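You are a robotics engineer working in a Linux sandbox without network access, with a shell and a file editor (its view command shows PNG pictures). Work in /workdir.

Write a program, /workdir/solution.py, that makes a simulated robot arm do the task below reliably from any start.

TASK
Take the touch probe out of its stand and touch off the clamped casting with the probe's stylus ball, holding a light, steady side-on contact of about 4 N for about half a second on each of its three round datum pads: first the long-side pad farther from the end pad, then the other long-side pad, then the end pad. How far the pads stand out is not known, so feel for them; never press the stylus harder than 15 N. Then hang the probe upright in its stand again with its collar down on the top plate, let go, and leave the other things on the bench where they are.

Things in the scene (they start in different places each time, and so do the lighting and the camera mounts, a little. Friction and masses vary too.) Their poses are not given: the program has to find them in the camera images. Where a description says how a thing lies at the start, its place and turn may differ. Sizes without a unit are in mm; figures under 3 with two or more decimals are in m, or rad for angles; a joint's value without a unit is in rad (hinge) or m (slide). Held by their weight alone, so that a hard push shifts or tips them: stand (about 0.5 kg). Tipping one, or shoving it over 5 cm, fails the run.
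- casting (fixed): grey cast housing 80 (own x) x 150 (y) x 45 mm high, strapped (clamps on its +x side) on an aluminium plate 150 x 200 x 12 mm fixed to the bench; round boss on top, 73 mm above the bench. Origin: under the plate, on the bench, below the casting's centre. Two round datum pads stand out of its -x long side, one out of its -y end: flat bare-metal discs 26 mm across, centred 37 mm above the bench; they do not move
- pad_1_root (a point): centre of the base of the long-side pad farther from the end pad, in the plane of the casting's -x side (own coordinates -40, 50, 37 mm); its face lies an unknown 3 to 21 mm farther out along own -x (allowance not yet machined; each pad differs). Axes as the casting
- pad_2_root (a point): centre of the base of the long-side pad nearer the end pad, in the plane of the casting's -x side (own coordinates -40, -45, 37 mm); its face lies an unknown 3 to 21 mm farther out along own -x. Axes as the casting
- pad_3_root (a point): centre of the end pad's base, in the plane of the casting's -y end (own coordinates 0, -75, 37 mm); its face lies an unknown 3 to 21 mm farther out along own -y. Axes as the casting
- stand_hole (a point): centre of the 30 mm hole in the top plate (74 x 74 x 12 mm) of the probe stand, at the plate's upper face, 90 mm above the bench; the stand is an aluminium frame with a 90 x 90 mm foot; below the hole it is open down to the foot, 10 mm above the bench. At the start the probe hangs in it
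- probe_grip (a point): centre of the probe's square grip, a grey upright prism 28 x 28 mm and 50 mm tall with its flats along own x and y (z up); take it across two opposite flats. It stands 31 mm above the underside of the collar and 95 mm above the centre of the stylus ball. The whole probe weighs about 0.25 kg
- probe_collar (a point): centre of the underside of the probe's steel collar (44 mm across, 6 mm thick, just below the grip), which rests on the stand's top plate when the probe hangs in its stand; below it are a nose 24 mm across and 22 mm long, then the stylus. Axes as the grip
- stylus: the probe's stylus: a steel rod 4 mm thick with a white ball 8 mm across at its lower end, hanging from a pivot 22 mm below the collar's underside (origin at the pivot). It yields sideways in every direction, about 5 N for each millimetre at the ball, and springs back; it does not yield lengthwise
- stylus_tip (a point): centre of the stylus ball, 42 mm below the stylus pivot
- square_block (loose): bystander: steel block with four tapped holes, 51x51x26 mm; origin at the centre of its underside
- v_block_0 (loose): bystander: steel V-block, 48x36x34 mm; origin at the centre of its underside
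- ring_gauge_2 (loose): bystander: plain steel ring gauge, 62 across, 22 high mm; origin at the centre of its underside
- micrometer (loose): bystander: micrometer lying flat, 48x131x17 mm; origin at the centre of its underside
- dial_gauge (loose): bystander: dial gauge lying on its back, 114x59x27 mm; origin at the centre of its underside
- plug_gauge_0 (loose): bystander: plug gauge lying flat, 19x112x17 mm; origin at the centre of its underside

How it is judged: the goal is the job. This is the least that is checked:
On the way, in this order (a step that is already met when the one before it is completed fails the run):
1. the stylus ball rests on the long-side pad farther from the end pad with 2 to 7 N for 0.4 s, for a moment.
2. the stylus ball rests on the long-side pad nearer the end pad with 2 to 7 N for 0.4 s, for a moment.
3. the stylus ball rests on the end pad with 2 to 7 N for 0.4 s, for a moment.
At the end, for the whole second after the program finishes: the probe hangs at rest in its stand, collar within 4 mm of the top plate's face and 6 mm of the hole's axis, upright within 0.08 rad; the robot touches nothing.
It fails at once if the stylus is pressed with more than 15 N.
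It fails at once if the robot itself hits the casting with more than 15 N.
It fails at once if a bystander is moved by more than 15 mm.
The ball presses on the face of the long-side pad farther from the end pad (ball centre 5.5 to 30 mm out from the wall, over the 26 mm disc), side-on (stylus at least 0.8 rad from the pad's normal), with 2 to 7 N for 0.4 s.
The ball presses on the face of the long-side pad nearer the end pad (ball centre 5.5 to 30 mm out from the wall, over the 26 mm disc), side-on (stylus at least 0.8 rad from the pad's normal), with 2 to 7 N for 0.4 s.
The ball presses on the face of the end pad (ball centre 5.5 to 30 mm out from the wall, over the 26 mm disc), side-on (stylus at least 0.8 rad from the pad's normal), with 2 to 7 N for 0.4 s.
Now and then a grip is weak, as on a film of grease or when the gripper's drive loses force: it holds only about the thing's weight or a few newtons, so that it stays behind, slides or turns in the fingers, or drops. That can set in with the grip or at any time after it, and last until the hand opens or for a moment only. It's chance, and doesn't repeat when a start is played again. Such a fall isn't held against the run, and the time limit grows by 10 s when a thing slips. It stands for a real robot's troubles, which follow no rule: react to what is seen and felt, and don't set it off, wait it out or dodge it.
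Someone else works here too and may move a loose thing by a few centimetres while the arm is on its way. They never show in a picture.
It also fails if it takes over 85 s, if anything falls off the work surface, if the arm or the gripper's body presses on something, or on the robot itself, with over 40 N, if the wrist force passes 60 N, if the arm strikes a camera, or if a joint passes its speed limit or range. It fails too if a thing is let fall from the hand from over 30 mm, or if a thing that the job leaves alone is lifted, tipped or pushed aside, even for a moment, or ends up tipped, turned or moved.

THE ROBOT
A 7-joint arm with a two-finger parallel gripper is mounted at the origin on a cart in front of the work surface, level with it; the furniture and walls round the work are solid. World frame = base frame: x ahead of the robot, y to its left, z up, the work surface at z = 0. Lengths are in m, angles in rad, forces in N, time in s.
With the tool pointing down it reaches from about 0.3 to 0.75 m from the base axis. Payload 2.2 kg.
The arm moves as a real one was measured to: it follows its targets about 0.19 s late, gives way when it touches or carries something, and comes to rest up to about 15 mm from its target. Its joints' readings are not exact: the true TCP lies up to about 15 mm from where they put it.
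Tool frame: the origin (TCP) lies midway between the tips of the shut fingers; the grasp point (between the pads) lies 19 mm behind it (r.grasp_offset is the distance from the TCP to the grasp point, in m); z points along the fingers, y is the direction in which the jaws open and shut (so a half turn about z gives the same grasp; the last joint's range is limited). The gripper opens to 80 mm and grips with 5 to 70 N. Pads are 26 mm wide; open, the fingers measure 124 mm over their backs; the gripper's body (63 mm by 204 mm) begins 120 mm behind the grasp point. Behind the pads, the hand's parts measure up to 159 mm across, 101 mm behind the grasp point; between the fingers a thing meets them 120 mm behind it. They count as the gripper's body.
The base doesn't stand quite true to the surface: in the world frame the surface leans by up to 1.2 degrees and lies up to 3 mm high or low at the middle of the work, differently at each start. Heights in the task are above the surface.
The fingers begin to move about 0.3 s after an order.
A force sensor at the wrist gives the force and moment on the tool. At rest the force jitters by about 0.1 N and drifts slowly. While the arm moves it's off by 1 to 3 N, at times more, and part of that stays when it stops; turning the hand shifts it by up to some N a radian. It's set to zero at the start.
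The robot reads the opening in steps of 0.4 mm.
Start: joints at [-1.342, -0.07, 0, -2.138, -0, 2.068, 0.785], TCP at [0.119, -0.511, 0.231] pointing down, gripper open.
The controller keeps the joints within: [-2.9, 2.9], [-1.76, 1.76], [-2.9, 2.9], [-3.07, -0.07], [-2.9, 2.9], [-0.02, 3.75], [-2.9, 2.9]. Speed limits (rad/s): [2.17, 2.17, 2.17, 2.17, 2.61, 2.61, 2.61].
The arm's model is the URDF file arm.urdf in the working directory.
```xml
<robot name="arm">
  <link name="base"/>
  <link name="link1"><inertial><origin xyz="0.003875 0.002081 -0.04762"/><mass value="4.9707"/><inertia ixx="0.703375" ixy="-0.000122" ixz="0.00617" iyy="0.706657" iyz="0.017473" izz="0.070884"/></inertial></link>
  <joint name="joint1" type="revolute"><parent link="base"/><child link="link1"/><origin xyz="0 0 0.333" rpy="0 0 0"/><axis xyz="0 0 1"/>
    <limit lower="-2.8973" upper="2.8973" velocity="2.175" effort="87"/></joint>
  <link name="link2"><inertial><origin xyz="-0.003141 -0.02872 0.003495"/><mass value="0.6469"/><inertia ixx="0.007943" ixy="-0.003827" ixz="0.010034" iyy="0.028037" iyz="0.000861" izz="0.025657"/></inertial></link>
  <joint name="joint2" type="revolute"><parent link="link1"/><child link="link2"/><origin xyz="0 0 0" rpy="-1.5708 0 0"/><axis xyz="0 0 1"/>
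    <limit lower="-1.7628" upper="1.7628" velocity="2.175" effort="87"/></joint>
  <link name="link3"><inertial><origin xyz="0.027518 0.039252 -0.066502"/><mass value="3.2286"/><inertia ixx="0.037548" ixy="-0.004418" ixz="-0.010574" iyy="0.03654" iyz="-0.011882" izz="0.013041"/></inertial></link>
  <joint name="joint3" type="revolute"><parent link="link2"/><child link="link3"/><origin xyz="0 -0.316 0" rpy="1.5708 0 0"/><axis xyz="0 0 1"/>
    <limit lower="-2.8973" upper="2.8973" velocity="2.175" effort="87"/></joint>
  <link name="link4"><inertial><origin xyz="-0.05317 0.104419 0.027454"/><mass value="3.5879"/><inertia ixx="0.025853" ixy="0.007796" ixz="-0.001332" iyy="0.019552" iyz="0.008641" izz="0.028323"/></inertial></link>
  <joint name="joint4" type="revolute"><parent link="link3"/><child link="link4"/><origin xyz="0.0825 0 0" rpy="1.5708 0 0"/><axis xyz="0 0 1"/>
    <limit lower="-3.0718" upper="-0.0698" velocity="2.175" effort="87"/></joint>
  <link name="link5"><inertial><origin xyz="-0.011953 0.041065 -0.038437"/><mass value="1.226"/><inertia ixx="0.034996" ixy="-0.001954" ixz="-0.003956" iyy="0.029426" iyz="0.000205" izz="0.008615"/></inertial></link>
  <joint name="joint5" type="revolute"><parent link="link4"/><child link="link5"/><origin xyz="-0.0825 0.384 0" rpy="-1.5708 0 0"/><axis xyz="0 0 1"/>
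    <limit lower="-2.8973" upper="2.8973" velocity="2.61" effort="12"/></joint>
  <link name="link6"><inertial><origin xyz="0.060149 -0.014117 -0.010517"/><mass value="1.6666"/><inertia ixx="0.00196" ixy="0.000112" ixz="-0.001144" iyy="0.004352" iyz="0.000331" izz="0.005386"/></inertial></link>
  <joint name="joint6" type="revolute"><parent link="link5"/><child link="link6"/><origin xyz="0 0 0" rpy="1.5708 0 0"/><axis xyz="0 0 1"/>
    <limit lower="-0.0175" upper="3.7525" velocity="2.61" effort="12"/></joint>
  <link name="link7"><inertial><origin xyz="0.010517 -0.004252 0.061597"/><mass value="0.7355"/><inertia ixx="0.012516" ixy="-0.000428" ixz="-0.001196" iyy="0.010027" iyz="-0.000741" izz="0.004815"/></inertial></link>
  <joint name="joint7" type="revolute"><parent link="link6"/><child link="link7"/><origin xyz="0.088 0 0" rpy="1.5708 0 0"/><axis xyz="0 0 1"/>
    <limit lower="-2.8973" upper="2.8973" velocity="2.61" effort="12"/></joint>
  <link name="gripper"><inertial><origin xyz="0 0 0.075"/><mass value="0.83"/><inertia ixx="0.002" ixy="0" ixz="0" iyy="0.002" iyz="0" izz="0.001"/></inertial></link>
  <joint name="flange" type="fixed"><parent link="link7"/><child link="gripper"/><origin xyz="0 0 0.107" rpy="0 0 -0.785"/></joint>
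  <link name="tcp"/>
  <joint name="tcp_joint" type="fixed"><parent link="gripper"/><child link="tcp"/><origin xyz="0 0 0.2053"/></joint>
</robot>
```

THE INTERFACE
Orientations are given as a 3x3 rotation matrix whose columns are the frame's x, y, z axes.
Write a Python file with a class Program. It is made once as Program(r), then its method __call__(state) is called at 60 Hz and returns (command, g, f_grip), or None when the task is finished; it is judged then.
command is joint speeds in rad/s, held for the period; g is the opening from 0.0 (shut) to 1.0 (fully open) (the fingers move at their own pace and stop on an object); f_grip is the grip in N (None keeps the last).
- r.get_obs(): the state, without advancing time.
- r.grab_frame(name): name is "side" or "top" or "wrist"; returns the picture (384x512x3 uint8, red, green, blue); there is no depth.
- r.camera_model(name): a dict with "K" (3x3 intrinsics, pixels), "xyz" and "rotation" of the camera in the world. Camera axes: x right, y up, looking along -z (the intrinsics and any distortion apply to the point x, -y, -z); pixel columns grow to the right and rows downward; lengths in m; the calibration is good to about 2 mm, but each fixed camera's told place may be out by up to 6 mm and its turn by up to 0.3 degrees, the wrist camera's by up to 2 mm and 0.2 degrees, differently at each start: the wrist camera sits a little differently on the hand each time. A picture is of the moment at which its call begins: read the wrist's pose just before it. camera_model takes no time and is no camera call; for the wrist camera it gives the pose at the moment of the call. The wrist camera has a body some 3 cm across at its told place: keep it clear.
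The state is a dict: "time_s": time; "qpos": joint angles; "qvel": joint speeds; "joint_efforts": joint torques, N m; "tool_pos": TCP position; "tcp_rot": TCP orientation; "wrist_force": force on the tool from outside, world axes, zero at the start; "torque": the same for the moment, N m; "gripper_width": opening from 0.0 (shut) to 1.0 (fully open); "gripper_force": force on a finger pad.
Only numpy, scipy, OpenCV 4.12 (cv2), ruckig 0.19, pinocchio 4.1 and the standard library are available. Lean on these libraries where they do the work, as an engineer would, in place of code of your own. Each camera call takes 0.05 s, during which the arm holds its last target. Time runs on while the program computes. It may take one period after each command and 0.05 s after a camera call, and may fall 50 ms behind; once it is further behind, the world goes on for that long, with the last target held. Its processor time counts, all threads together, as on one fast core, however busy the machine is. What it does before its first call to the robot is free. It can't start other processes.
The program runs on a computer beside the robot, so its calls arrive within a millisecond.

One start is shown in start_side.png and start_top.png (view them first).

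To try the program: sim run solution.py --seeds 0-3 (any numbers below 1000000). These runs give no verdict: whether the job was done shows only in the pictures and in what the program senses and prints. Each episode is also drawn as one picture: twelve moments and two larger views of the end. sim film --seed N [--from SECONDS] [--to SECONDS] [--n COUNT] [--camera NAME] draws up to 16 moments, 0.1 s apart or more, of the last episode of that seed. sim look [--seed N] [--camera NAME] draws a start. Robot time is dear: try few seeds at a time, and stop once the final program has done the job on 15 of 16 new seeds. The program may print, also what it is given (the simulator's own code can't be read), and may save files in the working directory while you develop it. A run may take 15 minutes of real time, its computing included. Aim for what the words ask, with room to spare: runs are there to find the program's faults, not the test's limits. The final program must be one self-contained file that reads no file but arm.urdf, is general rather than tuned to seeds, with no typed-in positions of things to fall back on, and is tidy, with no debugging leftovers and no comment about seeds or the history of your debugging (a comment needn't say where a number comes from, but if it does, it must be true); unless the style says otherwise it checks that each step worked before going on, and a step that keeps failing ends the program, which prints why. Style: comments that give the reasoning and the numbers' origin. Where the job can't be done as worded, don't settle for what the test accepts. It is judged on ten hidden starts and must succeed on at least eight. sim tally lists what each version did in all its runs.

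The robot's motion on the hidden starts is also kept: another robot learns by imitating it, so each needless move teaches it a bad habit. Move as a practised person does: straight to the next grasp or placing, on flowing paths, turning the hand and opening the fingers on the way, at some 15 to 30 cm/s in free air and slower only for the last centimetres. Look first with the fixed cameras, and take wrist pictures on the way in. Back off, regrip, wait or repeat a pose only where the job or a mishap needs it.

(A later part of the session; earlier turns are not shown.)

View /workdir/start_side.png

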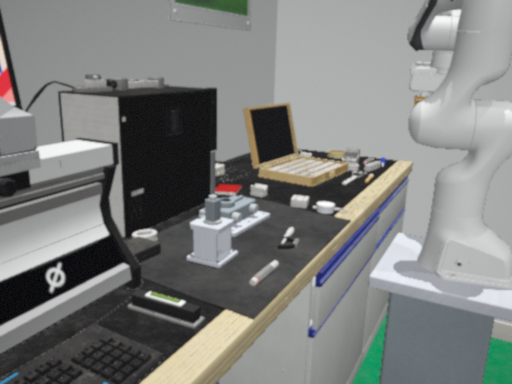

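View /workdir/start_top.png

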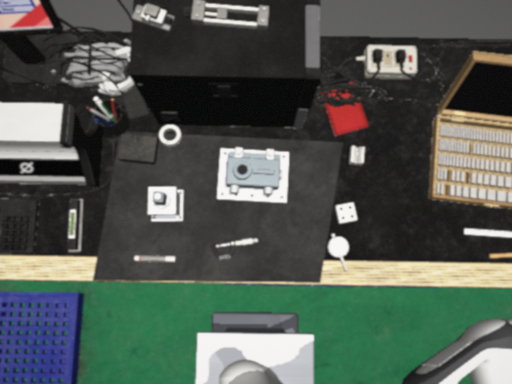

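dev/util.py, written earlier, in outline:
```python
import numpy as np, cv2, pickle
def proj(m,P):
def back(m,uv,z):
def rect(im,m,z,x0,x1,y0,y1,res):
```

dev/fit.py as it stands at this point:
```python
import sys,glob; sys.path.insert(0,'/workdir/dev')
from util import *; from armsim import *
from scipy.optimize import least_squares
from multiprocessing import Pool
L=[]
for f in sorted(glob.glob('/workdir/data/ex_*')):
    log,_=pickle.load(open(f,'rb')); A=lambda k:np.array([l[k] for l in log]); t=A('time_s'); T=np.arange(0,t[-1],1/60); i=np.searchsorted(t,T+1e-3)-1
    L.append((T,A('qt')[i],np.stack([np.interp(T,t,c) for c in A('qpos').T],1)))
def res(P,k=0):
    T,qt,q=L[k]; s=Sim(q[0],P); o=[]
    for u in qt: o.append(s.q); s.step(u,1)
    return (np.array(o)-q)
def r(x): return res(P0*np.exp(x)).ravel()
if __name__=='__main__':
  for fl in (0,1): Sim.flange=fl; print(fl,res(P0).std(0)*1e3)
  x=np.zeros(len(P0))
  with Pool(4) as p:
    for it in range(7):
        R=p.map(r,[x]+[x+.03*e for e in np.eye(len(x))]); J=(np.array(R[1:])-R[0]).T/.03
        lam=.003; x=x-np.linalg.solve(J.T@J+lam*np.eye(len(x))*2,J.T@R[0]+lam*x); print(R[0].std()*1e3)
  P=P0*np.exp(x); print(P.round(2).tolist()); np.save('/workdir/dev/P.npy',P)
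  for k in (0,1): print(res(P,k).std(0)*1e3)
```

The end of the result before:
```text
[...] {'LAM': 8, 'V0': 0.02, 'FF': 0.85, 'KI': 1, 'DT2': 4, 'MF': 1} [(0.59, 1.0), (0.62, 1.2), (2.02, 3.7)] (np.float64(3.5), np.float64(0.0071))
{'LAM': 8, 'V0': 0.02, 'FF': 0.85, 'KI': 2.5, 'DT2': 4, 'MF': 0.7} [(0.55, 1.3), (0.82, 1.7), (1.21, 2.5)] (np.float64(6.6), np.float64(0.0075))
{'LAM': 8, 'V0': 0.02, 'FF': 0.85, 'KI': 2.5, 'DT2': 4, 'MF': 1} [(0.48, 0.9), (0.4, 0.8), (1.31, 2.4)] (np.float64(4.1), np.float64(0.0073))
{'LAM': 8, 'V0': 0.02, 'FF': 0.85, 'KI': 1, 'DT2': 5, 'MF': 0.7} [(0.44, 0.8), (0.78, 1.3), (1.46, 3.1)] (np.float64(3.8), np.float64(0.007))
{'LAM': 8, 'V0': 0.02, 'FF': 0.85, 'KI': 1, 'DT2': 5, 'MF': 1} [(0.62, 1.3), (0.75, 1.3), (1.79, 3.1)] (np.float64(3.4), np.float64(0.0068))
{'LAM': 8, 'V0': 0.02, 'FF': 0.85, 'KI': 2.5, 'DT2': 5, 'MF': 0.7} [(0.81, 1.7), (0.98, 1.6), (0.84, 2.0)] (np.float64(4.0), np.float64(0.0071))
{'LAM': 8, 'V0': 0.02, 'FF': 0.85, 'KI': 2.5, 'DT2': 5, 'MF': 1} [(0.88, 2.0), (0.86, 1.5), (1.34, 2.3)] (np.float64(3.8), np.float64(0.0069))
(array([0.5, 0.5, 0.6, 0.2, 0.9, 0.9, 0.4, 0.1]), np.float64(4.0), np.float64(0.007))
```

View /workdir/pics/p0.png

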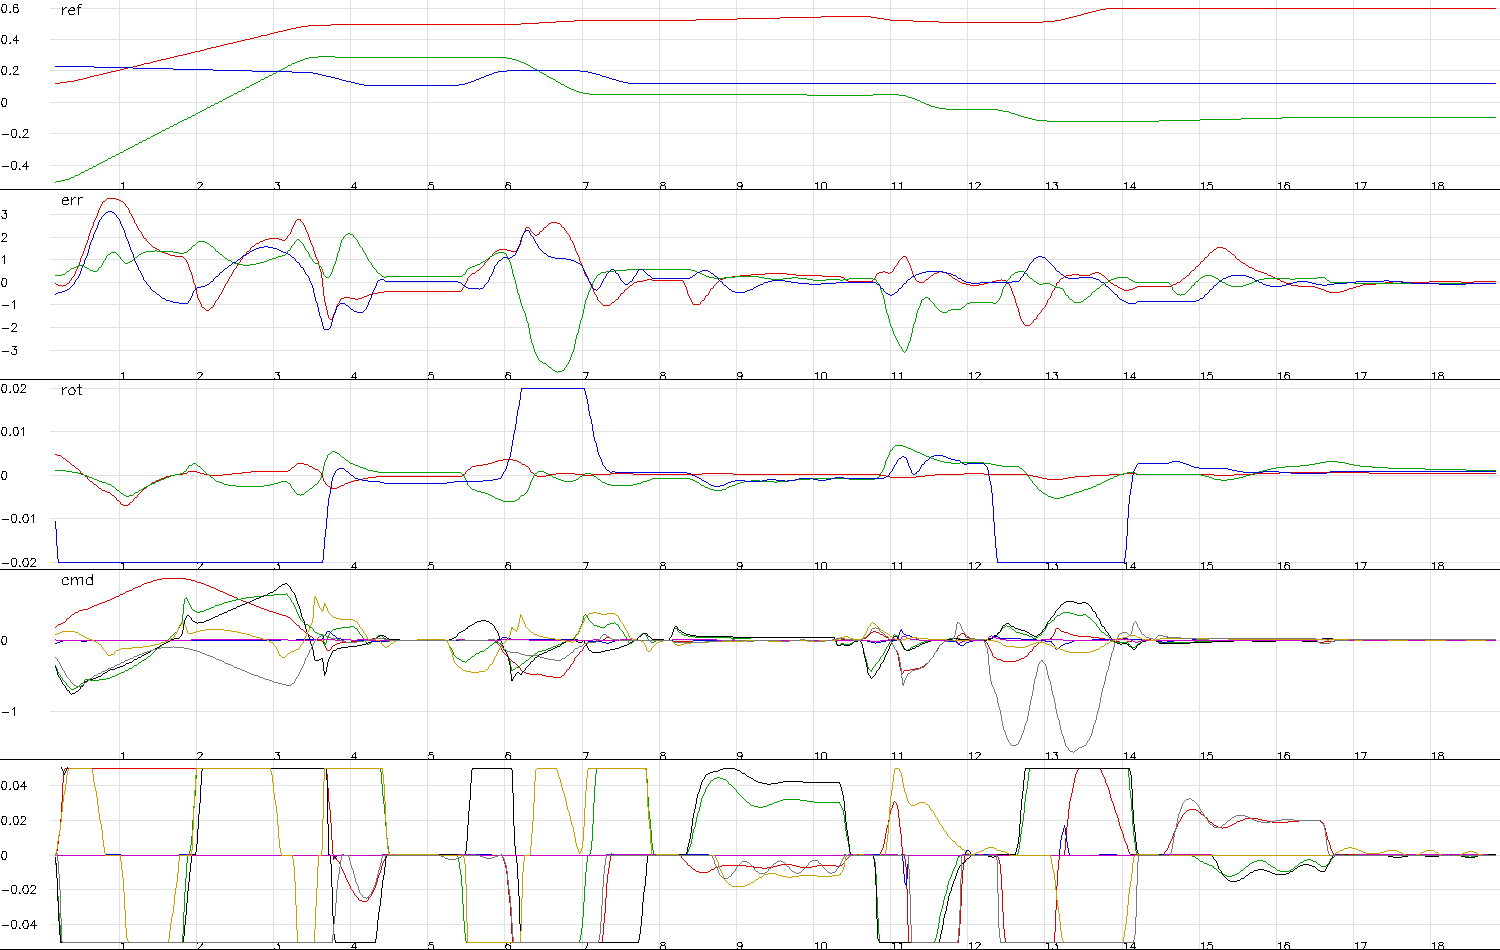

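```bash
cd /workdir; cat > dev/part_head.py <<'E'
from collections import deque, namedtuple

import cv2
import numpy as np
import pinocchio as pin
import ruckig
from scipy import ndimage

DT = 1.0 / 60.0
UP = np.array([0.0, 0.0, 1.0])


def rot_z(angle):
    return pin.rpy.rpyToMatrix(0.0, 0.0, float(angle))


def upright(position, yaw):
    return pin.SE3(rot_z(yaw), np.array(position, float))


def yaw_of(pose):
    return np.arctan2(pose.rotation[1, 0], pose.rotation[0, 0])


def nearest_turn(angle, wanted, period):
    """The angle that equals `angle` up to whole periods and lies nearest to `wanted`."""
    return angle + period * np.round((wanted - angle) / period)


def place(pose, points):
    return points @ pose.rotation.T + pose.translation


E
cat > dev/part_see.py <<'E'
# ---------------------------------------------------------------------------
# Seeing
# ---------------------------------------------------------------------------
# A thing is a few convex parts. `shade` says what a part's outline looks like:
# +1 brighter than what lies behind it, -1 darker, 0 unreliable (the part then
# only hides others). `hidden_by` lists the parts that may cover the outline or
# merge with it.
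Part = namedtuple("Part", "corners shade hidden_by")
Fit = namedtuple("Fit", "pose support information")


def box(size_x, size_y, z0, z1, x=0.0, y=0.0, radius=0.0):
    """Corners (m) of an upright box given in mm, its upright edges rounded by `radius`."""
    turn = np.pi / 2 * (np.arange(4)[:, None] + (np.array([0.0, 0.5, 1.0]) if radius else 0.5))
    inner = np.array([[1, 1], [-1, 1], [-1, -1], [1, -1]])[:, None] * (np.array([size_x, size_y]) / 2 - radius)
    ring = (inner + radius * np.stack([np.cos(turn), np.sin(turn)], -1)).reshape(-1, 2) + [x, y]
    return np.array([(*p, z) for z in {z0, z1} for p in ring]) / 1000


def drum(diameter, z0, z1, x=0.0, y=0.0):
    """Corners (m) of an upright cylinder given in mm."""
    turn = np.linspace(0.0, 2 * np.pi, 20, endpoint=False)
    ring = diameter / 2 * np.c_[np.cos(turn), np.sin(turn)] + [x, y]
    return np.array([(*p, z) for z in {z0, z1} for p in ring]) / 1000


BORE_D, BORE_Y, CAP_D, CAP_Z, RAD = 29, 28, 20, 60, 3
def models():
  global CASTING, STAND, PROBE, LOADED_STAND
  CASTING = {
    "plate": Part(box(150, 200, 0, 12), +1, ("body", "clamps")),
    "bore": Part(drum(BORE_D, 73, 73, y=BORE_Y), -1, ()),
    "body": Part(box(80, 150, 12, 57), 0, ()),
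    "clamps": Part(box(45, 115, 12, 50, x=55), 0, ()),
  }
  STAND = {
    "top": Part(box(74, 74, 78, 90), +1, ("foot", "frame", "grip")),
    "foot": Part(box(90, 90, 0, 10), +1, ("top", "frame", "grip")),
    "frame": Part(box(66, 66, 10, 78), 0, ()),
  }
  LOADED_STAND = {**STAND, "grip": Part(box(30, 30, 96, 150), 0, ())}
  PROBE = {
    "grip": Part(box(28, 28, 6, 56, radius=RAD), -1, ()),
    "cap": Part(drum(CAP_D, CAP_Z, CAP_Z), +1, ()),
  }
models()


class View:
    """One picture with the camera's pose at that moment."""

    def __init__(self, image, camera, shift=(0.0, 0.0, 0.0)):
        self.image, self.K = image, camera["K"]
        self.axes = camera["rotation"] * [1.0, -1.0, -1.0]
        self.origin = camera["xyz"] + self.axes @ shift
        self.grey = cv2.GaussianBlur(cv2.cvtColor(image, cv2.COLOR_RGB2GRAY).astype(np.float32), (0, 0), 0.6)
        # Only the fingers are a deep orange: under half as much blue as red.
        red, _, blue = cv2.split(cv2.blur(image, (3, 3)))
        self.fingers = ((blue < red // 2) & (red > 40)).astype(np.uint8)
        self.blocked = cv2.dilate(self.fingers, np.ones((7, 7), np.uint8))

    def project(self, points):
        ray = (points - self.origin) @ (self.axes @ self.K.T)
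        return ray[..., :2] / ray[..., 2:]

    def on_plane(self, pixel, height):
        ray = self.axes @ np.linalg.solve(self.K, [pixel[0], pixel[1], 1.0])
        return self.origin + ray * (height - self.origin[2]) / ray[2]

    def block(self, points):
        """Rule out the pixels covered by a convex thing in front."""
        hull = cv2.convexHull(self.project(points).astype(np.int32))
        cv2.fillConvexPoly(self.blocked, hull, 1)
        cv2.polylines(self.blocked, [hull], True, 1, 7)

    @staticmethod
    def sample(picture, pixels, outside=0):
        """Values of `picture` at an array (n, m, 2) of pixel positions."""
        return cv2.remap(picture, pixels.astype(np.float32), None, cv2.INTER_LINEAR, borderValue=outside)

    def outline(self, thing, pose, spacing):
        """Points (own frame) on the thing's visible outline, and their pixel normals towards the dark side."""
        pixels = {name: self.project(place(pose, part.corners)).astype(np.float32) for name, part in thing.items()}
        hulls = {name: cv2.convexHull(p, returnPoints=False).ravel() for name, p in pixels.items()}
        sides = {}
        for name, hull in hulls.items():
            along = pixels[name][np.roll(hull, -1)] - pixels[name][hull]
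            length = np.linalg.norm(along, axis=1) + 1e-6
            sides[name] = (pixels[name][hull], along, length, along[:, ::-1] * [1.0, -1.0] / length[:, None])
        points, normals = [], []
        for name, part in thing.items():
            if part.shade:
                start, along, length, outward = sides[name]
                ends = np.cumsum(length)
                way = np.arange(spacing / 2, ends[-1], spacing)
                side = np.searchsorted(ends, way)
                share = (1.0 - (ends[side] - way) / length[side])[:, None]
                pixel = start[side] + share * along[side]
                free = np.ones(len(way), bool)
                for corner, _, _, out in (sides[other] for other in part.hidden_by if other in sides):
                    free &= (pixel @ out.T - (corner * out).sum(1)).max(1) > 0.5
                first, second = part.corners[hulls[name]], part.corners[np.roll(hulls[name], -1)]
                points.append((first[side] + share * (second[side] - first[side]))[free])
                normals.append(part.shade * outward[side][free])
        return np.vstack(points), np.vstack(normals)

    def search(self, thing, poses, reach, step):
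        """The pose, among `poses` shifted level by up to `reach`, whose outline has the most contrast.
        Contrast is a capped brightness ratio, so shadowed and sunlit edges count alike."""
        level = np.log(self.grey + 15.0)
        level[self.blocked > 0] = np.nan
        line = np.arange(-reach, reach + step / 2, step)
        shifts = np.stack(np.meshgrid(line, line, 0.0), -1).reshape(-1, 3)
        best, best_score = poses[0], -np.inf
        for pose in poses:
            scale = self.K[0, 0] / np.linalg.norm(pose.translation - self.origin)      # pixels per metre
            points, normals = self.outline(thing, pose, max(3.0, 0.006 * scale))
            pixels = self.project(place(pose, points) + shifts[:, None])
            across = max(1.5, 0.75 * step * scale) * normals
            contrast = self.sample(level, pixels - across, np.nan) - self.sample(level, pixels + across, np.nan)
            scores = np.nan_to_num(np.clip(contrast, -0.3, 0.9)).mean(1)
            if scores.max() > best_score:
                best, best_score = pin.SE3(pose.rotation, pose.translation + shifts[scores.argmax()]), scores.max()
        return best

    def fit(self, thing, prior, spread, start=None, windows=(6, 4, 3, 2)):
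        """Pull the outline on to the picture's edges by robust Gauss-Newton steps.

        `spread` is the prior's standard deviation along, then about, the thing's own axes.
        The result's `support` is the share of the outline in view that lies on an edge."""
        pose, support, information = start or prior, 0.0, np.zeros((6, 6))
        stay = np.diag(1.0 / np.square(spread))
        for window in windows:
            points, normals = self.outline(thing, pose, 3.0)
            pixels = self.project(place(pose, points))
            offsets = np.arange(-window - 1.0, window + 1.1, 0.5)
            rays = pixels[:, None] + offsets[:, None] * normals[:, None]
            seen = self.sample(self.blocked, rays, 1).max(1) == 0
            if seen.sum() < 15:
                return Fit(pose, 0.0, np.zeros((6, 6)))
            points, normals, pixels = points[seen], normals[seen], pixels[seen]
            grey = self.sample(self.grey, rays[seen])
            # The edge is chosen by brightness ratio, but placed at the centroid of the
            # plain slope, since a ratio is biased towards the dark side.
            drop = np.maximum(grey[:, :-4] - grey[:, 4:], 0.0)
            ratio = drop / (grey[:, :-4] + grey[:, 4:] + 20.0)
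            offsets = offsets[2:-2]
            chosen = offsets[(ratio * np.exp(-0.3 * (offsets / window) ** 2)).argmax(1)]
            weight = drop ** 2 * (np.abs(offsets - chosen[:, None]) <= 1.5) + 1e-9
            miss = weight @ offsets / weight.sum(1)
            sharp = ratio.max(1) > 0.08
            nudged = [self.project(place(pose * pin.exp6(1e-5 * axis), points)) for axis in np.eye(6)]
            jac = np.stack([((p - pixels) * normals).sum(1) / 1e-5 for p in nudged], 1)
            pull, step = stay @ pin.log6(pose.inverse() * prior).vector, np.zeros(6)
            for scale in (window, window / 2, window / 4):
                # Neighbouring points share their errors, hence the cautious 1 / 4 per px^2.
                trust = sharp / (1.0 + ((miss - jac @ step) / scale) ** 2) ** 2 / 4.0
                information = jac.T @ (trust[:, None] * jac)
                step = np.linalg.solve(information + stay, jac.T @ (trust * miss) + pull)
            pose = pose * pin.exp6(step)
            support = np.mean(sharp & (np.abs(miss - jac @ step) < 1.0))
            self.dbg = (pixels + (jac @ step)[:, None] * normals, sharp & (np.abs(miss - jac @ step) < 1.0))
        return Fit(pose, support, information)


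def bright_patches(view):
    """Centre pixel and half-width (m) of each bright, colourless patch in the arm's reach."""
    bright = view.image.min(2) > np.median(view.grey[view.grey < 90.0]) * 1.5 + 40.0
    filled = ndimage.binary_fill_holes(cv2.morphologyEx(bright.astype(np.uint8), cv2.MORPH_CLOSE, np.ones((3, 3))))
    depth = cv2.GaussianBlur(cv2.distanceTransform(filled.astype(np.uint8), cv2.DIST_L2, 5), (0, 0), 2.0)
    labels, count = ndimage.label((depth == cv2.dilate(depth, np.ones((21, 21)))) & (depth > 5.0))
    for row, column in ndimage.center_of_mass(labels > 0, labels, range(1, count + 1)):
        point = view.on_plane((column, row), 0.0)
        if point[0] > 0.3 and np.hypot(*point[:2]) < 0.78:
            yield (column, row), depth[round(row), round(column)] * np.linalg.norm(point - view.origin) / view.K[0, 0]


def find_from_above(view, thing, half_width, height, yaws):
    """Best fit of `thing` among the bright patches of about its size (`height`: that of the patch's middle)."""
    fits = []
    for pixel, size in bright_patches(view):
        if 0.7 * half_width < size < 1.25 * half_width:
            centre = view.on_plane(pixel, height) * [1.0, 1.0, 0.0]
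            guess = view.search(thing, [upright(centre, yaw) for yaw in yaws], 0.020, 0.005)
            fits.append(view.fit(thing, guess, [0.02, 0.02, 1e-4, 1e-4, 1e-4, 0.2], windows=(3, 2, 2)))
    return max(fits, key=lambda fit: fit.support, default=None)


E
cat > dev/t1.py <<'E'
import sys,glob,time; sys.path.insert(0,'/workdir/dev')
from util import *
for p in ('head','see'): exec(open(f'/workdir/dev/part_{p}.py').read())
def draw(v,S=3,im=None):
    im=cv2.resize(v.image,None,fx=S,fy=S,interpolation=cv2.INTER_CUBIC) if im is None else im
    for p,ok in zip(*v.dbg): cv2.circle(im,tuple(((p+.5)*S-.5).round().astype(int).tolist()),1,(0,255,0) if ok else (255,0,0),-1)
    return im
def top(im,m):
    v=View(im,m); c=find_from_above(v,CASTING,.072,.012,np.arange(0,2*np.pi,.13)); im=draw(v)
    s=find_from_above(v,LOADED_STAND,.043,.05,np.arange(-np.pi/4,np.pi/4,.13)); return c,s,draw(v,im=im),v
def fmt(f): return '%s %6.1f tilt %s sup %.2f'%((f.pose.translation*1e3).round(1),np.degrees(yaw_of(f.pose)),f.pose.rotation[:2,2].round(3),f.support)
if __name__=='__main__':
  for s in range(24):
    d=pickle.load(open(f'/workdir/data/s{s}.pkl','rb')); t=time.process_time()
    c,st,im,v=top(d['top'],d['top_m']); print(s,fmt(c),'|',fmt(st),'%.3f'%(time.process_time()-t),[round(x[1]*1e3) for x in bright_patches(v)])
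  ims=[]
  for f in sorted(glob.glob('/workdir/data/ex_*')):
    log,pics=pickle.load(open(f,'rb')); c,s,_,_=top(*pics[0][:2])
    for k,(im,m,st) in enumerate(pics[1:]):
        t=time.process_time(); v=View(im,m); SP=[.02,.02,.012,.015,.015,.1]
        if k<4:
            g=v.search(LOADED_STAND,[s.pose],.05,.005); f=v.fit(LOADED_STAND,s.pose,SP,g,windows=(8,5,3,2)); o=draw(v,2)
            ps=[f.pose*upright([0,0,.09],y) for y in np.arange(-np.pi/4,np.pi/4,.13)]
            g=v.search(PROBE,ps,.002,.002); p=v.fit(PROBE,f.pose*upright([0,0,.09],yaw_of(f.pose.inverse()*g)),[.003,.003,.0005,.002,.002,.2],g,windows=(4,3,2)); o=draw(v,2,o)
            print(fmt(f),'|',fmt(p._replace(pose=f.pose.inverse()*p.pose)),'%.3f'%(time.process_time()-t))
        else:
            g=v.search(CASTING,[c.pose],.025,.005); f=v.fit(CASTING,c.pose,SP,g,windows=(8,5,3,2)); o=draw(v,2); print(fmt(f),'%.3f'%(time.process_time()-t))
        ims.append(o[100:612,300:812] if k<4 else cv2.resize(o[:,256:],(512,512),interpolation=cv2.INTER_AREA))
  cv2.imwrite('/workdir/pics/m.png',np.vstack([np.hstack(ims[i*4:i*4+4]) for i in range(4)])[...,::-1])
E
OMP_NUM_THREADS=1 python3 dev/t1.py
```

View /workdir/pics/m.png

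```text
0 [610. -16.   0.]   13.2 tilt [-0. -0.] sup 1.00 | [498.5 295.2   0. ]   14.3 tilt [0. 0.] sup 1.00 0.175 [27, 18, 74, 24, 48, 26, 35, 33, 34, 33, 34, 35]
1 [596.7  52.6   0. ]   15.4 tilt [0. 0.] sup 1.00 | [ 503.8 -300.9    0. ]   -3.1 tilt [ 0. -0.] sup 1.00 0.196 [18, 27, 72, 47, 23, 25, 35, 34, 34, 33, 32, 33, 34, 35]
2 [626.1   1.1   0. ]   -5.7 tilt [-0. -0.] sup 1.00 | [512.8 278.1   0. ]  -21.2 tilt [0. 0.] sup 1.00 0.159 [19, 26, 73, 23, 46, 25, 34, 34, 34, 33, 33, 32, 34, 35]
3 [621.5  42.4   0. ]   -9.8 tilt [-0.  0.] sup 1.00 | [506.8 292.6   0. ]    8.2 tilt [0. 0.] sup 1.00 0.149 [18, 27, 73, 49, 23, 25, 35, 34, 34, 34, 32, 33, 35]
4 [559.3  17.1   0. ]    2.0 tilt [0. 0.] sup 1.00 | [471.9 301.7   0. ]  -20.3 tilt [0. 0.] sup 1.00 0.170 [27, 19, 73, 23, 46, 26, 35, 34, 34, 34, 34, 34, 33, 34, 37, 35]
5 [584.5 -28.8   0. ]   -9.1 tilt [-0. -0.] sup 1.00 | [490.9 267.6   0. ]   21.9 tilt [0. 0.] sup 1.00 0.169 [27, 18, 73, 23, 47, 25, 36, 35, 34, 34, 33, 33, 33, 35, 35, 36]
6 [550.4 -28.5   0. ]   -4.2 tilt [0. 0.] sup 1.00 | [477.2 281.8   0. ]   -7.6 tilt [0. 0.] sup 1.00 0.168 [17, 26, 73, 22, 47, 25, 34, 33, 33, 31, 33, 33, 33, 33]
7 [624.6 -43.4   0. ]   -6.2 tilt [-0. -0.] sup 1.00 | [ 525.5 -273.8    0. ]   -8.4 tilt [ 0. -0.] sup 1.00 0.165 [28, 17, 73, 48, 24, 25, 35, 34, 34, 33, 33, 35, 37]
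8 [629.1 -39.6   0. ]   -0.0 tilt [-0.  0.] sup 1.00 | [518.1 278.3   0. ]  -10.0 tilt [0. 0.] sup 1.00 0.179 [18, 27, 73, 23, 49, 26, 34, 34, 34, 34, 33, 34, 34, 36]
9 [624.5 -39.3   0. ]    9.0 tilt [-0.  0.] sup 1.00 | [504.8 276.2   0. ]    4.0 tilt [0. 0.] sup 1.00 0.219 [26, 17, 72, 47, 23, 25, 34, 34, 33, 33, 32, 32, 33, 33, 33, 34, 34, 34, 35]
10 [578.2 -36.5   0. ]  -11.0 tilt [0. 0.] sup 1.00 | [510.6 231.1   0. ]    8.8 tilt [0. 0.] sup 1.00 0.161 [17, 27, 74, 23, 48, 25, 35, 34, 34, 34, 33, 33, 35, 36]
11 [537.5  55.5   0. ]    6.8 tilt [-0.  0.] sup 0.99 | [443.8 323.6   0. ]   22.6 tilt [0. 0.] sup 1.00 0.185 [27, 18, 72, 24, 48, 25, 35, 35, 35, 35, 34, 33, 34, 34, 34, 34, 35]
12 [552.2 -17.8   0. ]    9.1 tilt [-0.  0.] sup 0.95 | [ 498.7 -313.1    0. ]   -8.6 tilt [ 0. -0.] sup 1.00 0.163 [17, 27, 73, 23, 49, 25, 36, 35, 34, 33, 33, 34, 34, 35]
13 [627.3  38.3   0. ]   -8.4 tilt [-0.  0.] sup 0.94 | [ 530.3 -265.2    0. ]  -21.8 tilt [ 0. -0.] sup 1.00 0.158 [27, 17, 74, 45, 23, 25, 35, 34, 34, 34, 33, 33, 34, 36]
14 [572.6 -63.4   0. ]   -8.5 tilt [-0.  0.] sup 1.00 | [ 491.6 -385.7    0. ]  -17.4 tilt [ 0. -0.] sup 1.00 0.113 [28, 18, 73, 24, 49, 26, 16, 35, 35, 36]
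15 [623.6 -37.2   0. ]   -5.3 tilt [-0. -0.] sup 1.00 | [481.4 304.4   0. ]   21.5 tilt [0. 0.] sup 0.98 0.237 [26, 17, 72, 23, 49, 25, 36, 35, 35, 34, 34, 33, 33, 33, 33, 33, 33, 33, 33, 34, 34, 34, 35]
16 [566.7 -54.2   0. ]   -5.0 tilt [-0.  0.] sup 0.95 | [ 443.4 -324.5    0. ]   15.9 tilt [ 0. -0.] sup 0.95 0.117 [26, 17, 74, 23, 45, 25, 34, 33, 34, 35]
17 [616. -31.   0.]   -4.8 tilt [-0. -0.] sup 1.00 | [487.2 286.4   0. ]    5.1 tilt [0. 0.] sup 1.00 0.174 [17, 26, 73, 22, 47, 25, 33, 33, 32, 33, 32, 32, 33, 35, 33]
18 [612.8 -39.4   0. ]   -8.4 tilt [-0.  0.] sup 0.99 | [ 497.2 -259.5    0. ]    6.5 tilt [ 0. -0.] sup 1.00 0.193 [27, 18, 73, 23, 48, 25, 34, 34, 33, 33, 33, 33, 33, 33, 34, 34, 34, 35]
19 [550.3 -72.8   0. ]   -0.8 tilt [-0.  0.] sup 1.00 | [ 450.8 -342.8    0. ]    8.6 tilt [ 0. -0.] sup 1.00 0.151 [17, 27, 73, 47, 24, 25, 35, 34, 33, 33, 33, 33, 34, 35]
20 [534.5 -21.5   0. ]    1.1 tilt [-0.  0.] sup 0.87 | [447.2 250.3   0. ]   22.5 tilt [0. 0.] sup 0.98 0.132 [27, 17, 73, 23, 46, 25, 36, 35, 34, 34, 35]
21 [624.1  17.3   0. ]  -14.1 tilt [-0.  0.] sup 0.99 | [519.1 317.5   0. ]  -16.5 tilt [0. 0.] sup 1.00 0.151 [26, 17, 73, 45, 23, 25, 35, 33, 33, 33, 34, 34, 36]
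22 [566.8 -59.2   0. ]    5.1 tilt [-0.  0.] sup 1.00 | [479.7 280.8   0. ]   15.4 tilt [0. 0.] sup 1.00 0.166 [27, 18, 74, 48, 23, 25, 36, 34, 33, 33, 33, 35, 35, 35, 34]
23 [630.4  -5.1   0. ]    7.7 tilt [-0. -0.] sup 0.86 | [522. 280.   0.]   -1.9 tilt [0. 0.] sup 1.00 0.170 [26, 19, 73, 49, 23, 25, 34, 35, 34, 32, 33, 33, 33, 34]
[501.7 286.   15. ]   15.5 tilt [-0.012 -0.003] sup 0.99 | [-0.2  0.  90. ]   10.2 tilt [ 0. -0.] sup 0.56 0.017
[501.  287.2  14.6]   15.4 tilt [-0.011 -0.004] sup 0.99 | [-0.6 -0.1 90. ]    7.6 tilt [ 0. -0.] sup 0.54 0.018
[500.  288.2  13.4]   15.6 tilt [-0.012 -0.004] sup 0.99 | [-0.8  0.1 90. ]    9.7 tilt [ 0. -0.] sup 0.57 0.018
[501.3 285.8  12.4]   15.8 tilt [-0.018  0.001] sup 0.98 | [-0.1 -0.8 90. ]   10.0 tilt [ 0. -0.] sup 0.42 0.018
[612.6 -27.5   8.2]   13.8 tilt [-0.006  0.016] sup 0.89 0.011
[612.7 -24.2   7.9]   14.0 tilt [-0.005  0.008] sup 0.86 0.012
[610.2 -24.4   5.8]   14.1 tilt [-0.006  0.019] sup 0.77 0.011
[611.1 -25.2   6.2]   13.8 tilt [-0.016  0.029] sup 0.90 0.012
[ 504.6 -321.4   -2.8]   -4.0 tilt [-0.003  0.01 ] sup 0.95 | [ 2.   1.7 90. ]  -13.4 tilt [0. 0.] sup 0.67 0.016
[ 505.3 -320.    -1.4]   -3.9 tilt [-0.001  0.011] sup 0.94 | [ 0.9  1.5 90. ]  -12.6 tilt [0. 0.] sup 0.59 0.017
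[ 5.061e+02 -3.184e+02  4.000e-01]   -3.9 tilt [0.004 0.01 ] sup 0.93 | [-0.1  0.5 90. ]  -18.1 tilt [-0. -0.] sup 0.44 0.017
[ 505.9 -322.3    3. ]   -3.9 tilt [0.019 0.017] sup 0.99 | [-0.2  0.1 90. ]  -12.4 tilt [-0. -0.] sup 0.45 0.017
[608.1  34.3   2.8]   16.0 tilt [-0.004  0.009] sup 0.78 0.009
[607.   37.9   2.7]   15.9 tilt [-0.006  0.008] sup 0.82 0.011
[604.8  38.    2. ]   16.3 tilt [0.001 0.028] sup 0.84 0.011
[606.7  35.3   2. ]   16.0 tilt [-0.005  0.036] sup 0.90 0.012
```

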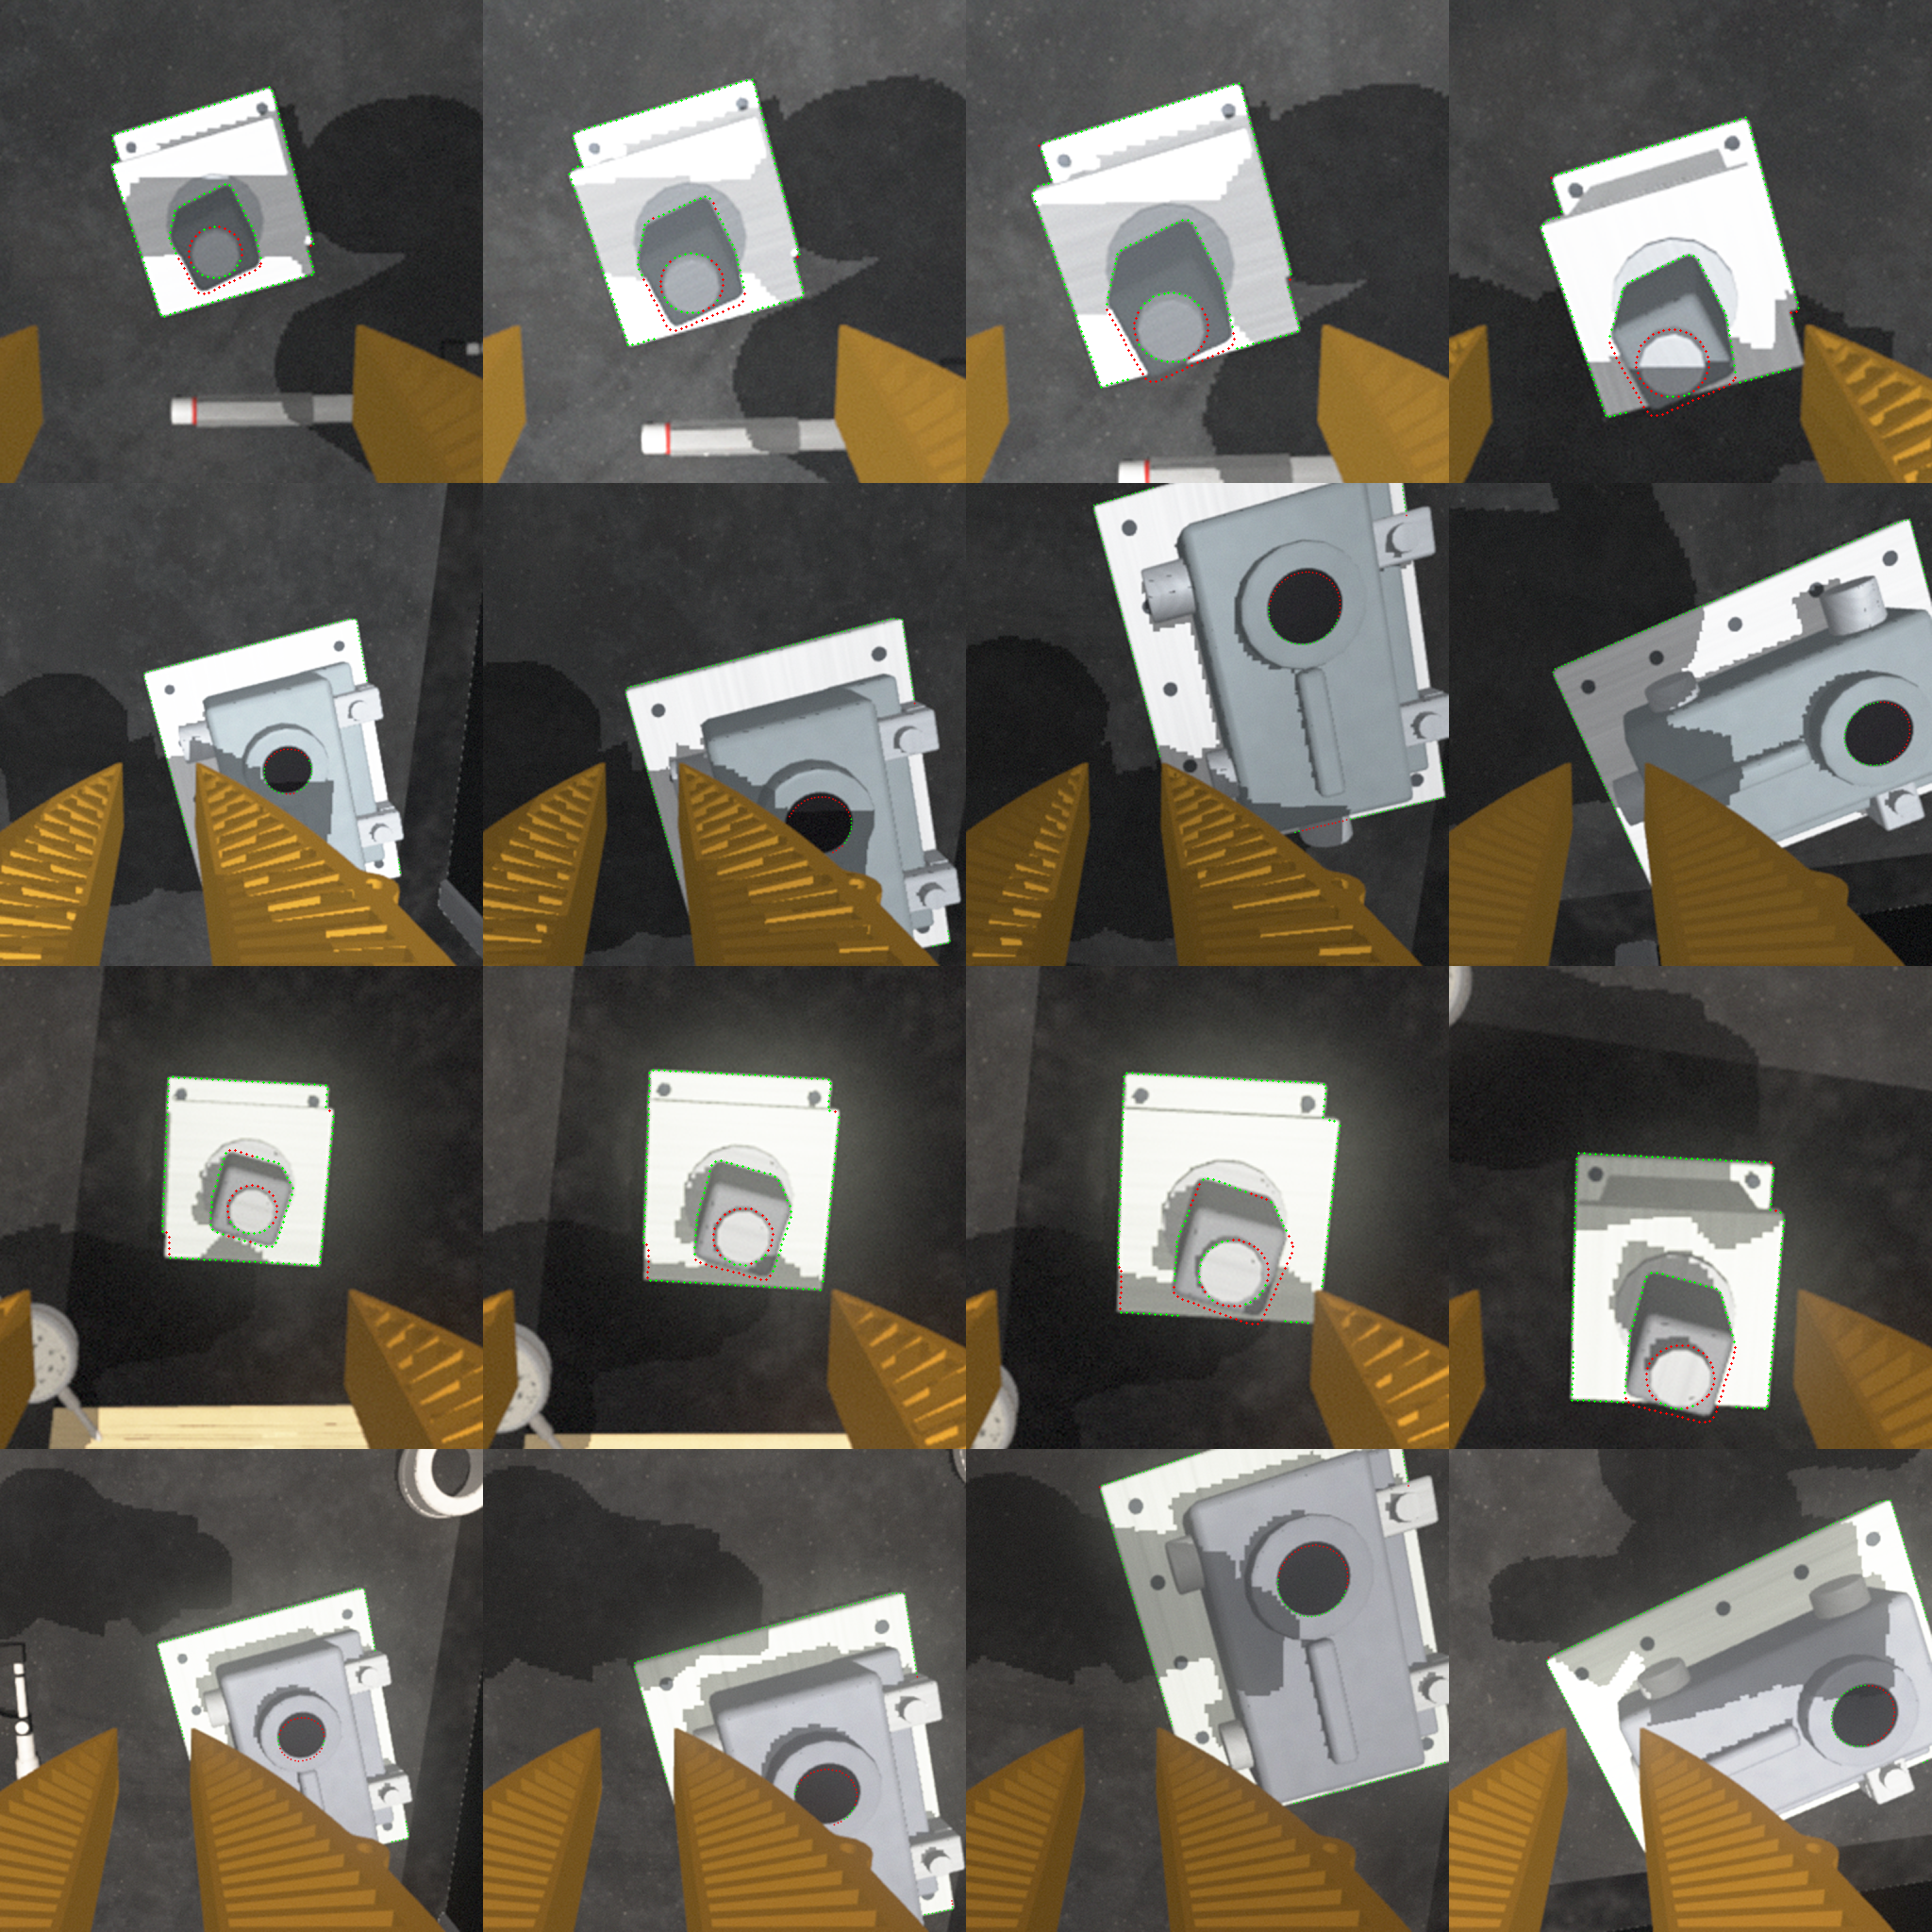

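```bash
cd /workdir; sed -i 's/^BORE_D, BORE_Y, CAP_D, CAP_Z, RAD = .*/BORE_D, BORE_Y, CAP_D, CAP_Z, RAD, GZ, GW = 30.5, 28, 20, 56, 3, 50, 28/; s/box(28, 28, 6, 56, radius=RAD)/box(GW, GW, 6, GZ, radius=RAD)/; s/^            self.dbg = /            self.res = miss - jac @ step; self.dbg = /' dev/part_see.py
cat > dev/t2.py <<'E'
exec(open('/workdir/dev/t1.py').read().split("if __name__")[0])
SP=[.02,.02,.012,.015,.015,.1]; PV=[];CV=[]
for f in sorted(glob.glob('/workdir/data/ex_*')):
    log,pics=pickle.load(open(f,'rb')); c,s,_,_=top(*pics[0][:2])
    for k,(im,m,st) in enumerate(pics[1:]):
        v=View(im,m)
        if k<4:
            g=v.search(LOADED_STAND,[s.pose],.05,.005); f=v.fit(LOADED_STAND,s.pose,SP,g,windows=(8,5,3,2))
            g=v.search(PROBE,[f.pose*upright([0,0,.09],y) for y in np.arange(-np.pi/4,np.pi/4,.13)],.002,.002); PV.append((v,f.pose*upright([0,0,.09],yaw_of(f.pose.inverse()*g))))
        else:
            g=v.search(CASTING,[c.pose],.025,.005); f=v.fit(CASTING,c.pose,SP,g,windows=(8,5,3,2)); CV.append((v,f.pose))
def cost(which):
    models(); o=[]
    for v,p in (PV if which else CV):
        v.fit(PROBE if which else CASTING,p,[.003,.003,.0005,.002,.002,.2] if which else SP,windows=(4,3,2)); o.append(np.minimum(np.abs(v.res),1.5).mean())
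    return np.mean(o)
for it in range(3):
  for n,w in [('GZ',1),('CAP_Z',1),('CAP_D',1),('GW',1),('RAD',1),('BORE_D',0),('BORE_Y',0)]:
    x=globals()[n]; r=[]
    xs=x+np.arange(-4,5)*(.5 if 'Z' in n else .25)
    for y in xs: globals()[n]=y; r.append(cost(w))
    globals()[n]=xs[np.argmin(r)]; print(n,globals()[n],np.round(r,2))
# finger tips
for s in range(24):
    d=pickle.load(open(f'/workdir/data/s{s}.pkl','rb')); v=View(d['wrist'],d['wrist_m']); F=v.fingers.copy(); F[:200]=0
    L=F[232:262,120:255].sum(1).mean(); o=[]
    n,l,st,_=cv2.connectedComponentsWithStats(F); a=sorted(sorted(st[1:].tolist(),key=lambda a:-a[4])[:2])
    print(s,a, v.project(d['state']['tool_pos']).round(1))
E
OMP_NUM_THREADS=1 python3 dev/t2.py
```

```text
GZ 50.5 [0.65 0.62 0.59 0.56 0.55 0.55 0.56 0.58 0.6 ]
CAP_Z 57.0 [0.57 0.57 0.56 0.56 0.55 0.54 0.54 0.54 0.55]
CAP_D 19.0 [0.5  0.51 0.53 0.54 0.54 0.54 0.56 0.57 0.58]
GW 28.0 [0.76 0.69 0.61 0.53 0.5  0.51 0.56 0.63 0.69]
RAD 2.75 [0.53 0.52 0.5  0.49 0.5  0.5  0.52 0.54 0.57]
BORE_D 30.25 [0.35 0.33 0.31 0.3  0.3  0.33 0.35 0.37 0.39]
BORE_Y 29.0 [0.35 0.35 0.33 0.31 0.3  0.28 0.26 0.24 0.22]
GZ 50.0 [0.52 0.5  0.49 0.49 0.49 0.51 0.53 0.57 0.6 ]
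CAP_Z 59.0 [0.55 0.54 0.53 0.51 0.49 0.47 0.46 0.45 0.44]
CAP_D 18.0 [0.36 0.37 0.39 0.41 0.44 0.47 0.5  0.53 0.56]
GW 28.0 [0.64 0.57 0.48 0.4  0.36 0.37 0.41 0.48 0.55]
RAD 2.75 [0.39 0.38 0.38 0.36 0.36 0.37 0.38 0.4  0.42]
BORE_D 30.25 [0.32 0.29 0.26 0.23 0.22 0.23 0.26 0.3  0.33]
BORE_Y 30.0 [0.3  0.28 0.26 0.24 0.22 0.2  0.18 0.17 0.17]
GZ 50.0 [0.44 0.41 0.38 0.37 0.36 0.37 0.39 0.41 0.45]
CAP_Z 60.5 [0.44 0.43 0.4  0.38 0.36 0.35 0.33 0.33 0.34]
CAP_D 17.75 [0.41 0.38 0.35 0.33 0.33 0.35 0.38 0.41 0.46]
GW 28.0 [0.62 0.54 0.44 0.37 0.33 0.34 0.4  0.47 0.55]
RAD 2.75 [0.37 0.35 0.34 0.33 0.33 0.33 0.34 0.36 0.38]
BORE_D 30.25 [0.28 0.24 0.2  0.17 0.17 0.2  0.24 0.28 0.32]
BORE_Y 30.0 [0.22 0.2  0.18 0.17 0.17 0.17 0.18 0.19 0.21]
0 [[0, 224, 172, 160, 18159], [337, 223, 175, 161, 18489]] [253.7 244.1]
1 [[0, 223, 168, 161, 18083], [334, 222, 178, 162, 18894]] [253.7 244.1]
2 [[0, 223, 172, 161, 18170], [337, 224, 175, 160, 18373]] [253.7 244.1]
3 [[0, 221, 171, 163, 18410], [336, 221, 176, 163, 18900]] [253.7 244.1]
4 [[0, 219, 171, 165, 18702], [336, 219, 176, 165, 19218]] [253.7 244.1]
5 [[0, 217, 172, 167, 19129], [337, 217, 175, 167, 19344]] [253.7 244.1]
6 [[0, 222, 172, 162, 18394], [338, 222, 174, 162, 18647]] [253.7 244.1]
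7 [[0, 222, 170, 162, 18278], [335, 221, 177, 163, 18903]] [253.7 244.1]
8 [[0, 222, 170, 162, 18276], [335, 222, 177, 162, 18776]] [253.7 244.1]
9 [[0, 221, 172, 163, 18532], [338, 222, 174, 162, 18625]] [253.7 244.1]
10 [[0, 222, 169, 162, 18089], [333, 222, 179, 162, 19019]] [253.7 244.1]
11 [[0, 223, 173, 161, 18244], [337, 223, 175, 161, 18455]] [253.7 244.1]
12 [[0, 220, 169, 164, 18476], [336, 221, 176, 163, 18949]] [253.7 244.1]
13 [[0, 221, 172, 163, 18529], [339, 221, 173, 163, 18622]] [253.7 244.1]
14 [[0, 223, 172, 161, 18285], [337, 223, 175, 161, 18498]] [253.7 244.1]
15 [[0, 221, 166, 163, 18022], [333, 221, 179, 163, 19133]] [253.7 244.1]
16 [[0, 224, 170, 160, 17973], [337, 225, 175, 159, 18324]] [253.7 244.1]
17 [[0, 219, 170, 165, 18776], [336, 219, 176, 165, 19182]] [253.7 244.1]
18 [[0, 224, 171, 160, 18080], [337, 224, 175, 160, 18327]] [253.7 244.1]
19 [[0, 222, 168, 162, 18097], [334, 222, 178, 162, 18892]] [253.7 244.1]
20 [[0, 221, 171, 163, 18563], [336, 221, 176, 163, 18995]] [253.7 244.1]
21 [[0, 220, 171, 164, 18684], [337, 220, 175, 164, 19051]] [253.7 244.1]
22 [[0, 222, 172, 162, 18398], [336, 222, 176, 162, 18749]] [253.7 244.1]
23 [[0, 223, 171, 161, 18266], [337, 223, 175, 161, 18588]] [253.7 244.1]
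```

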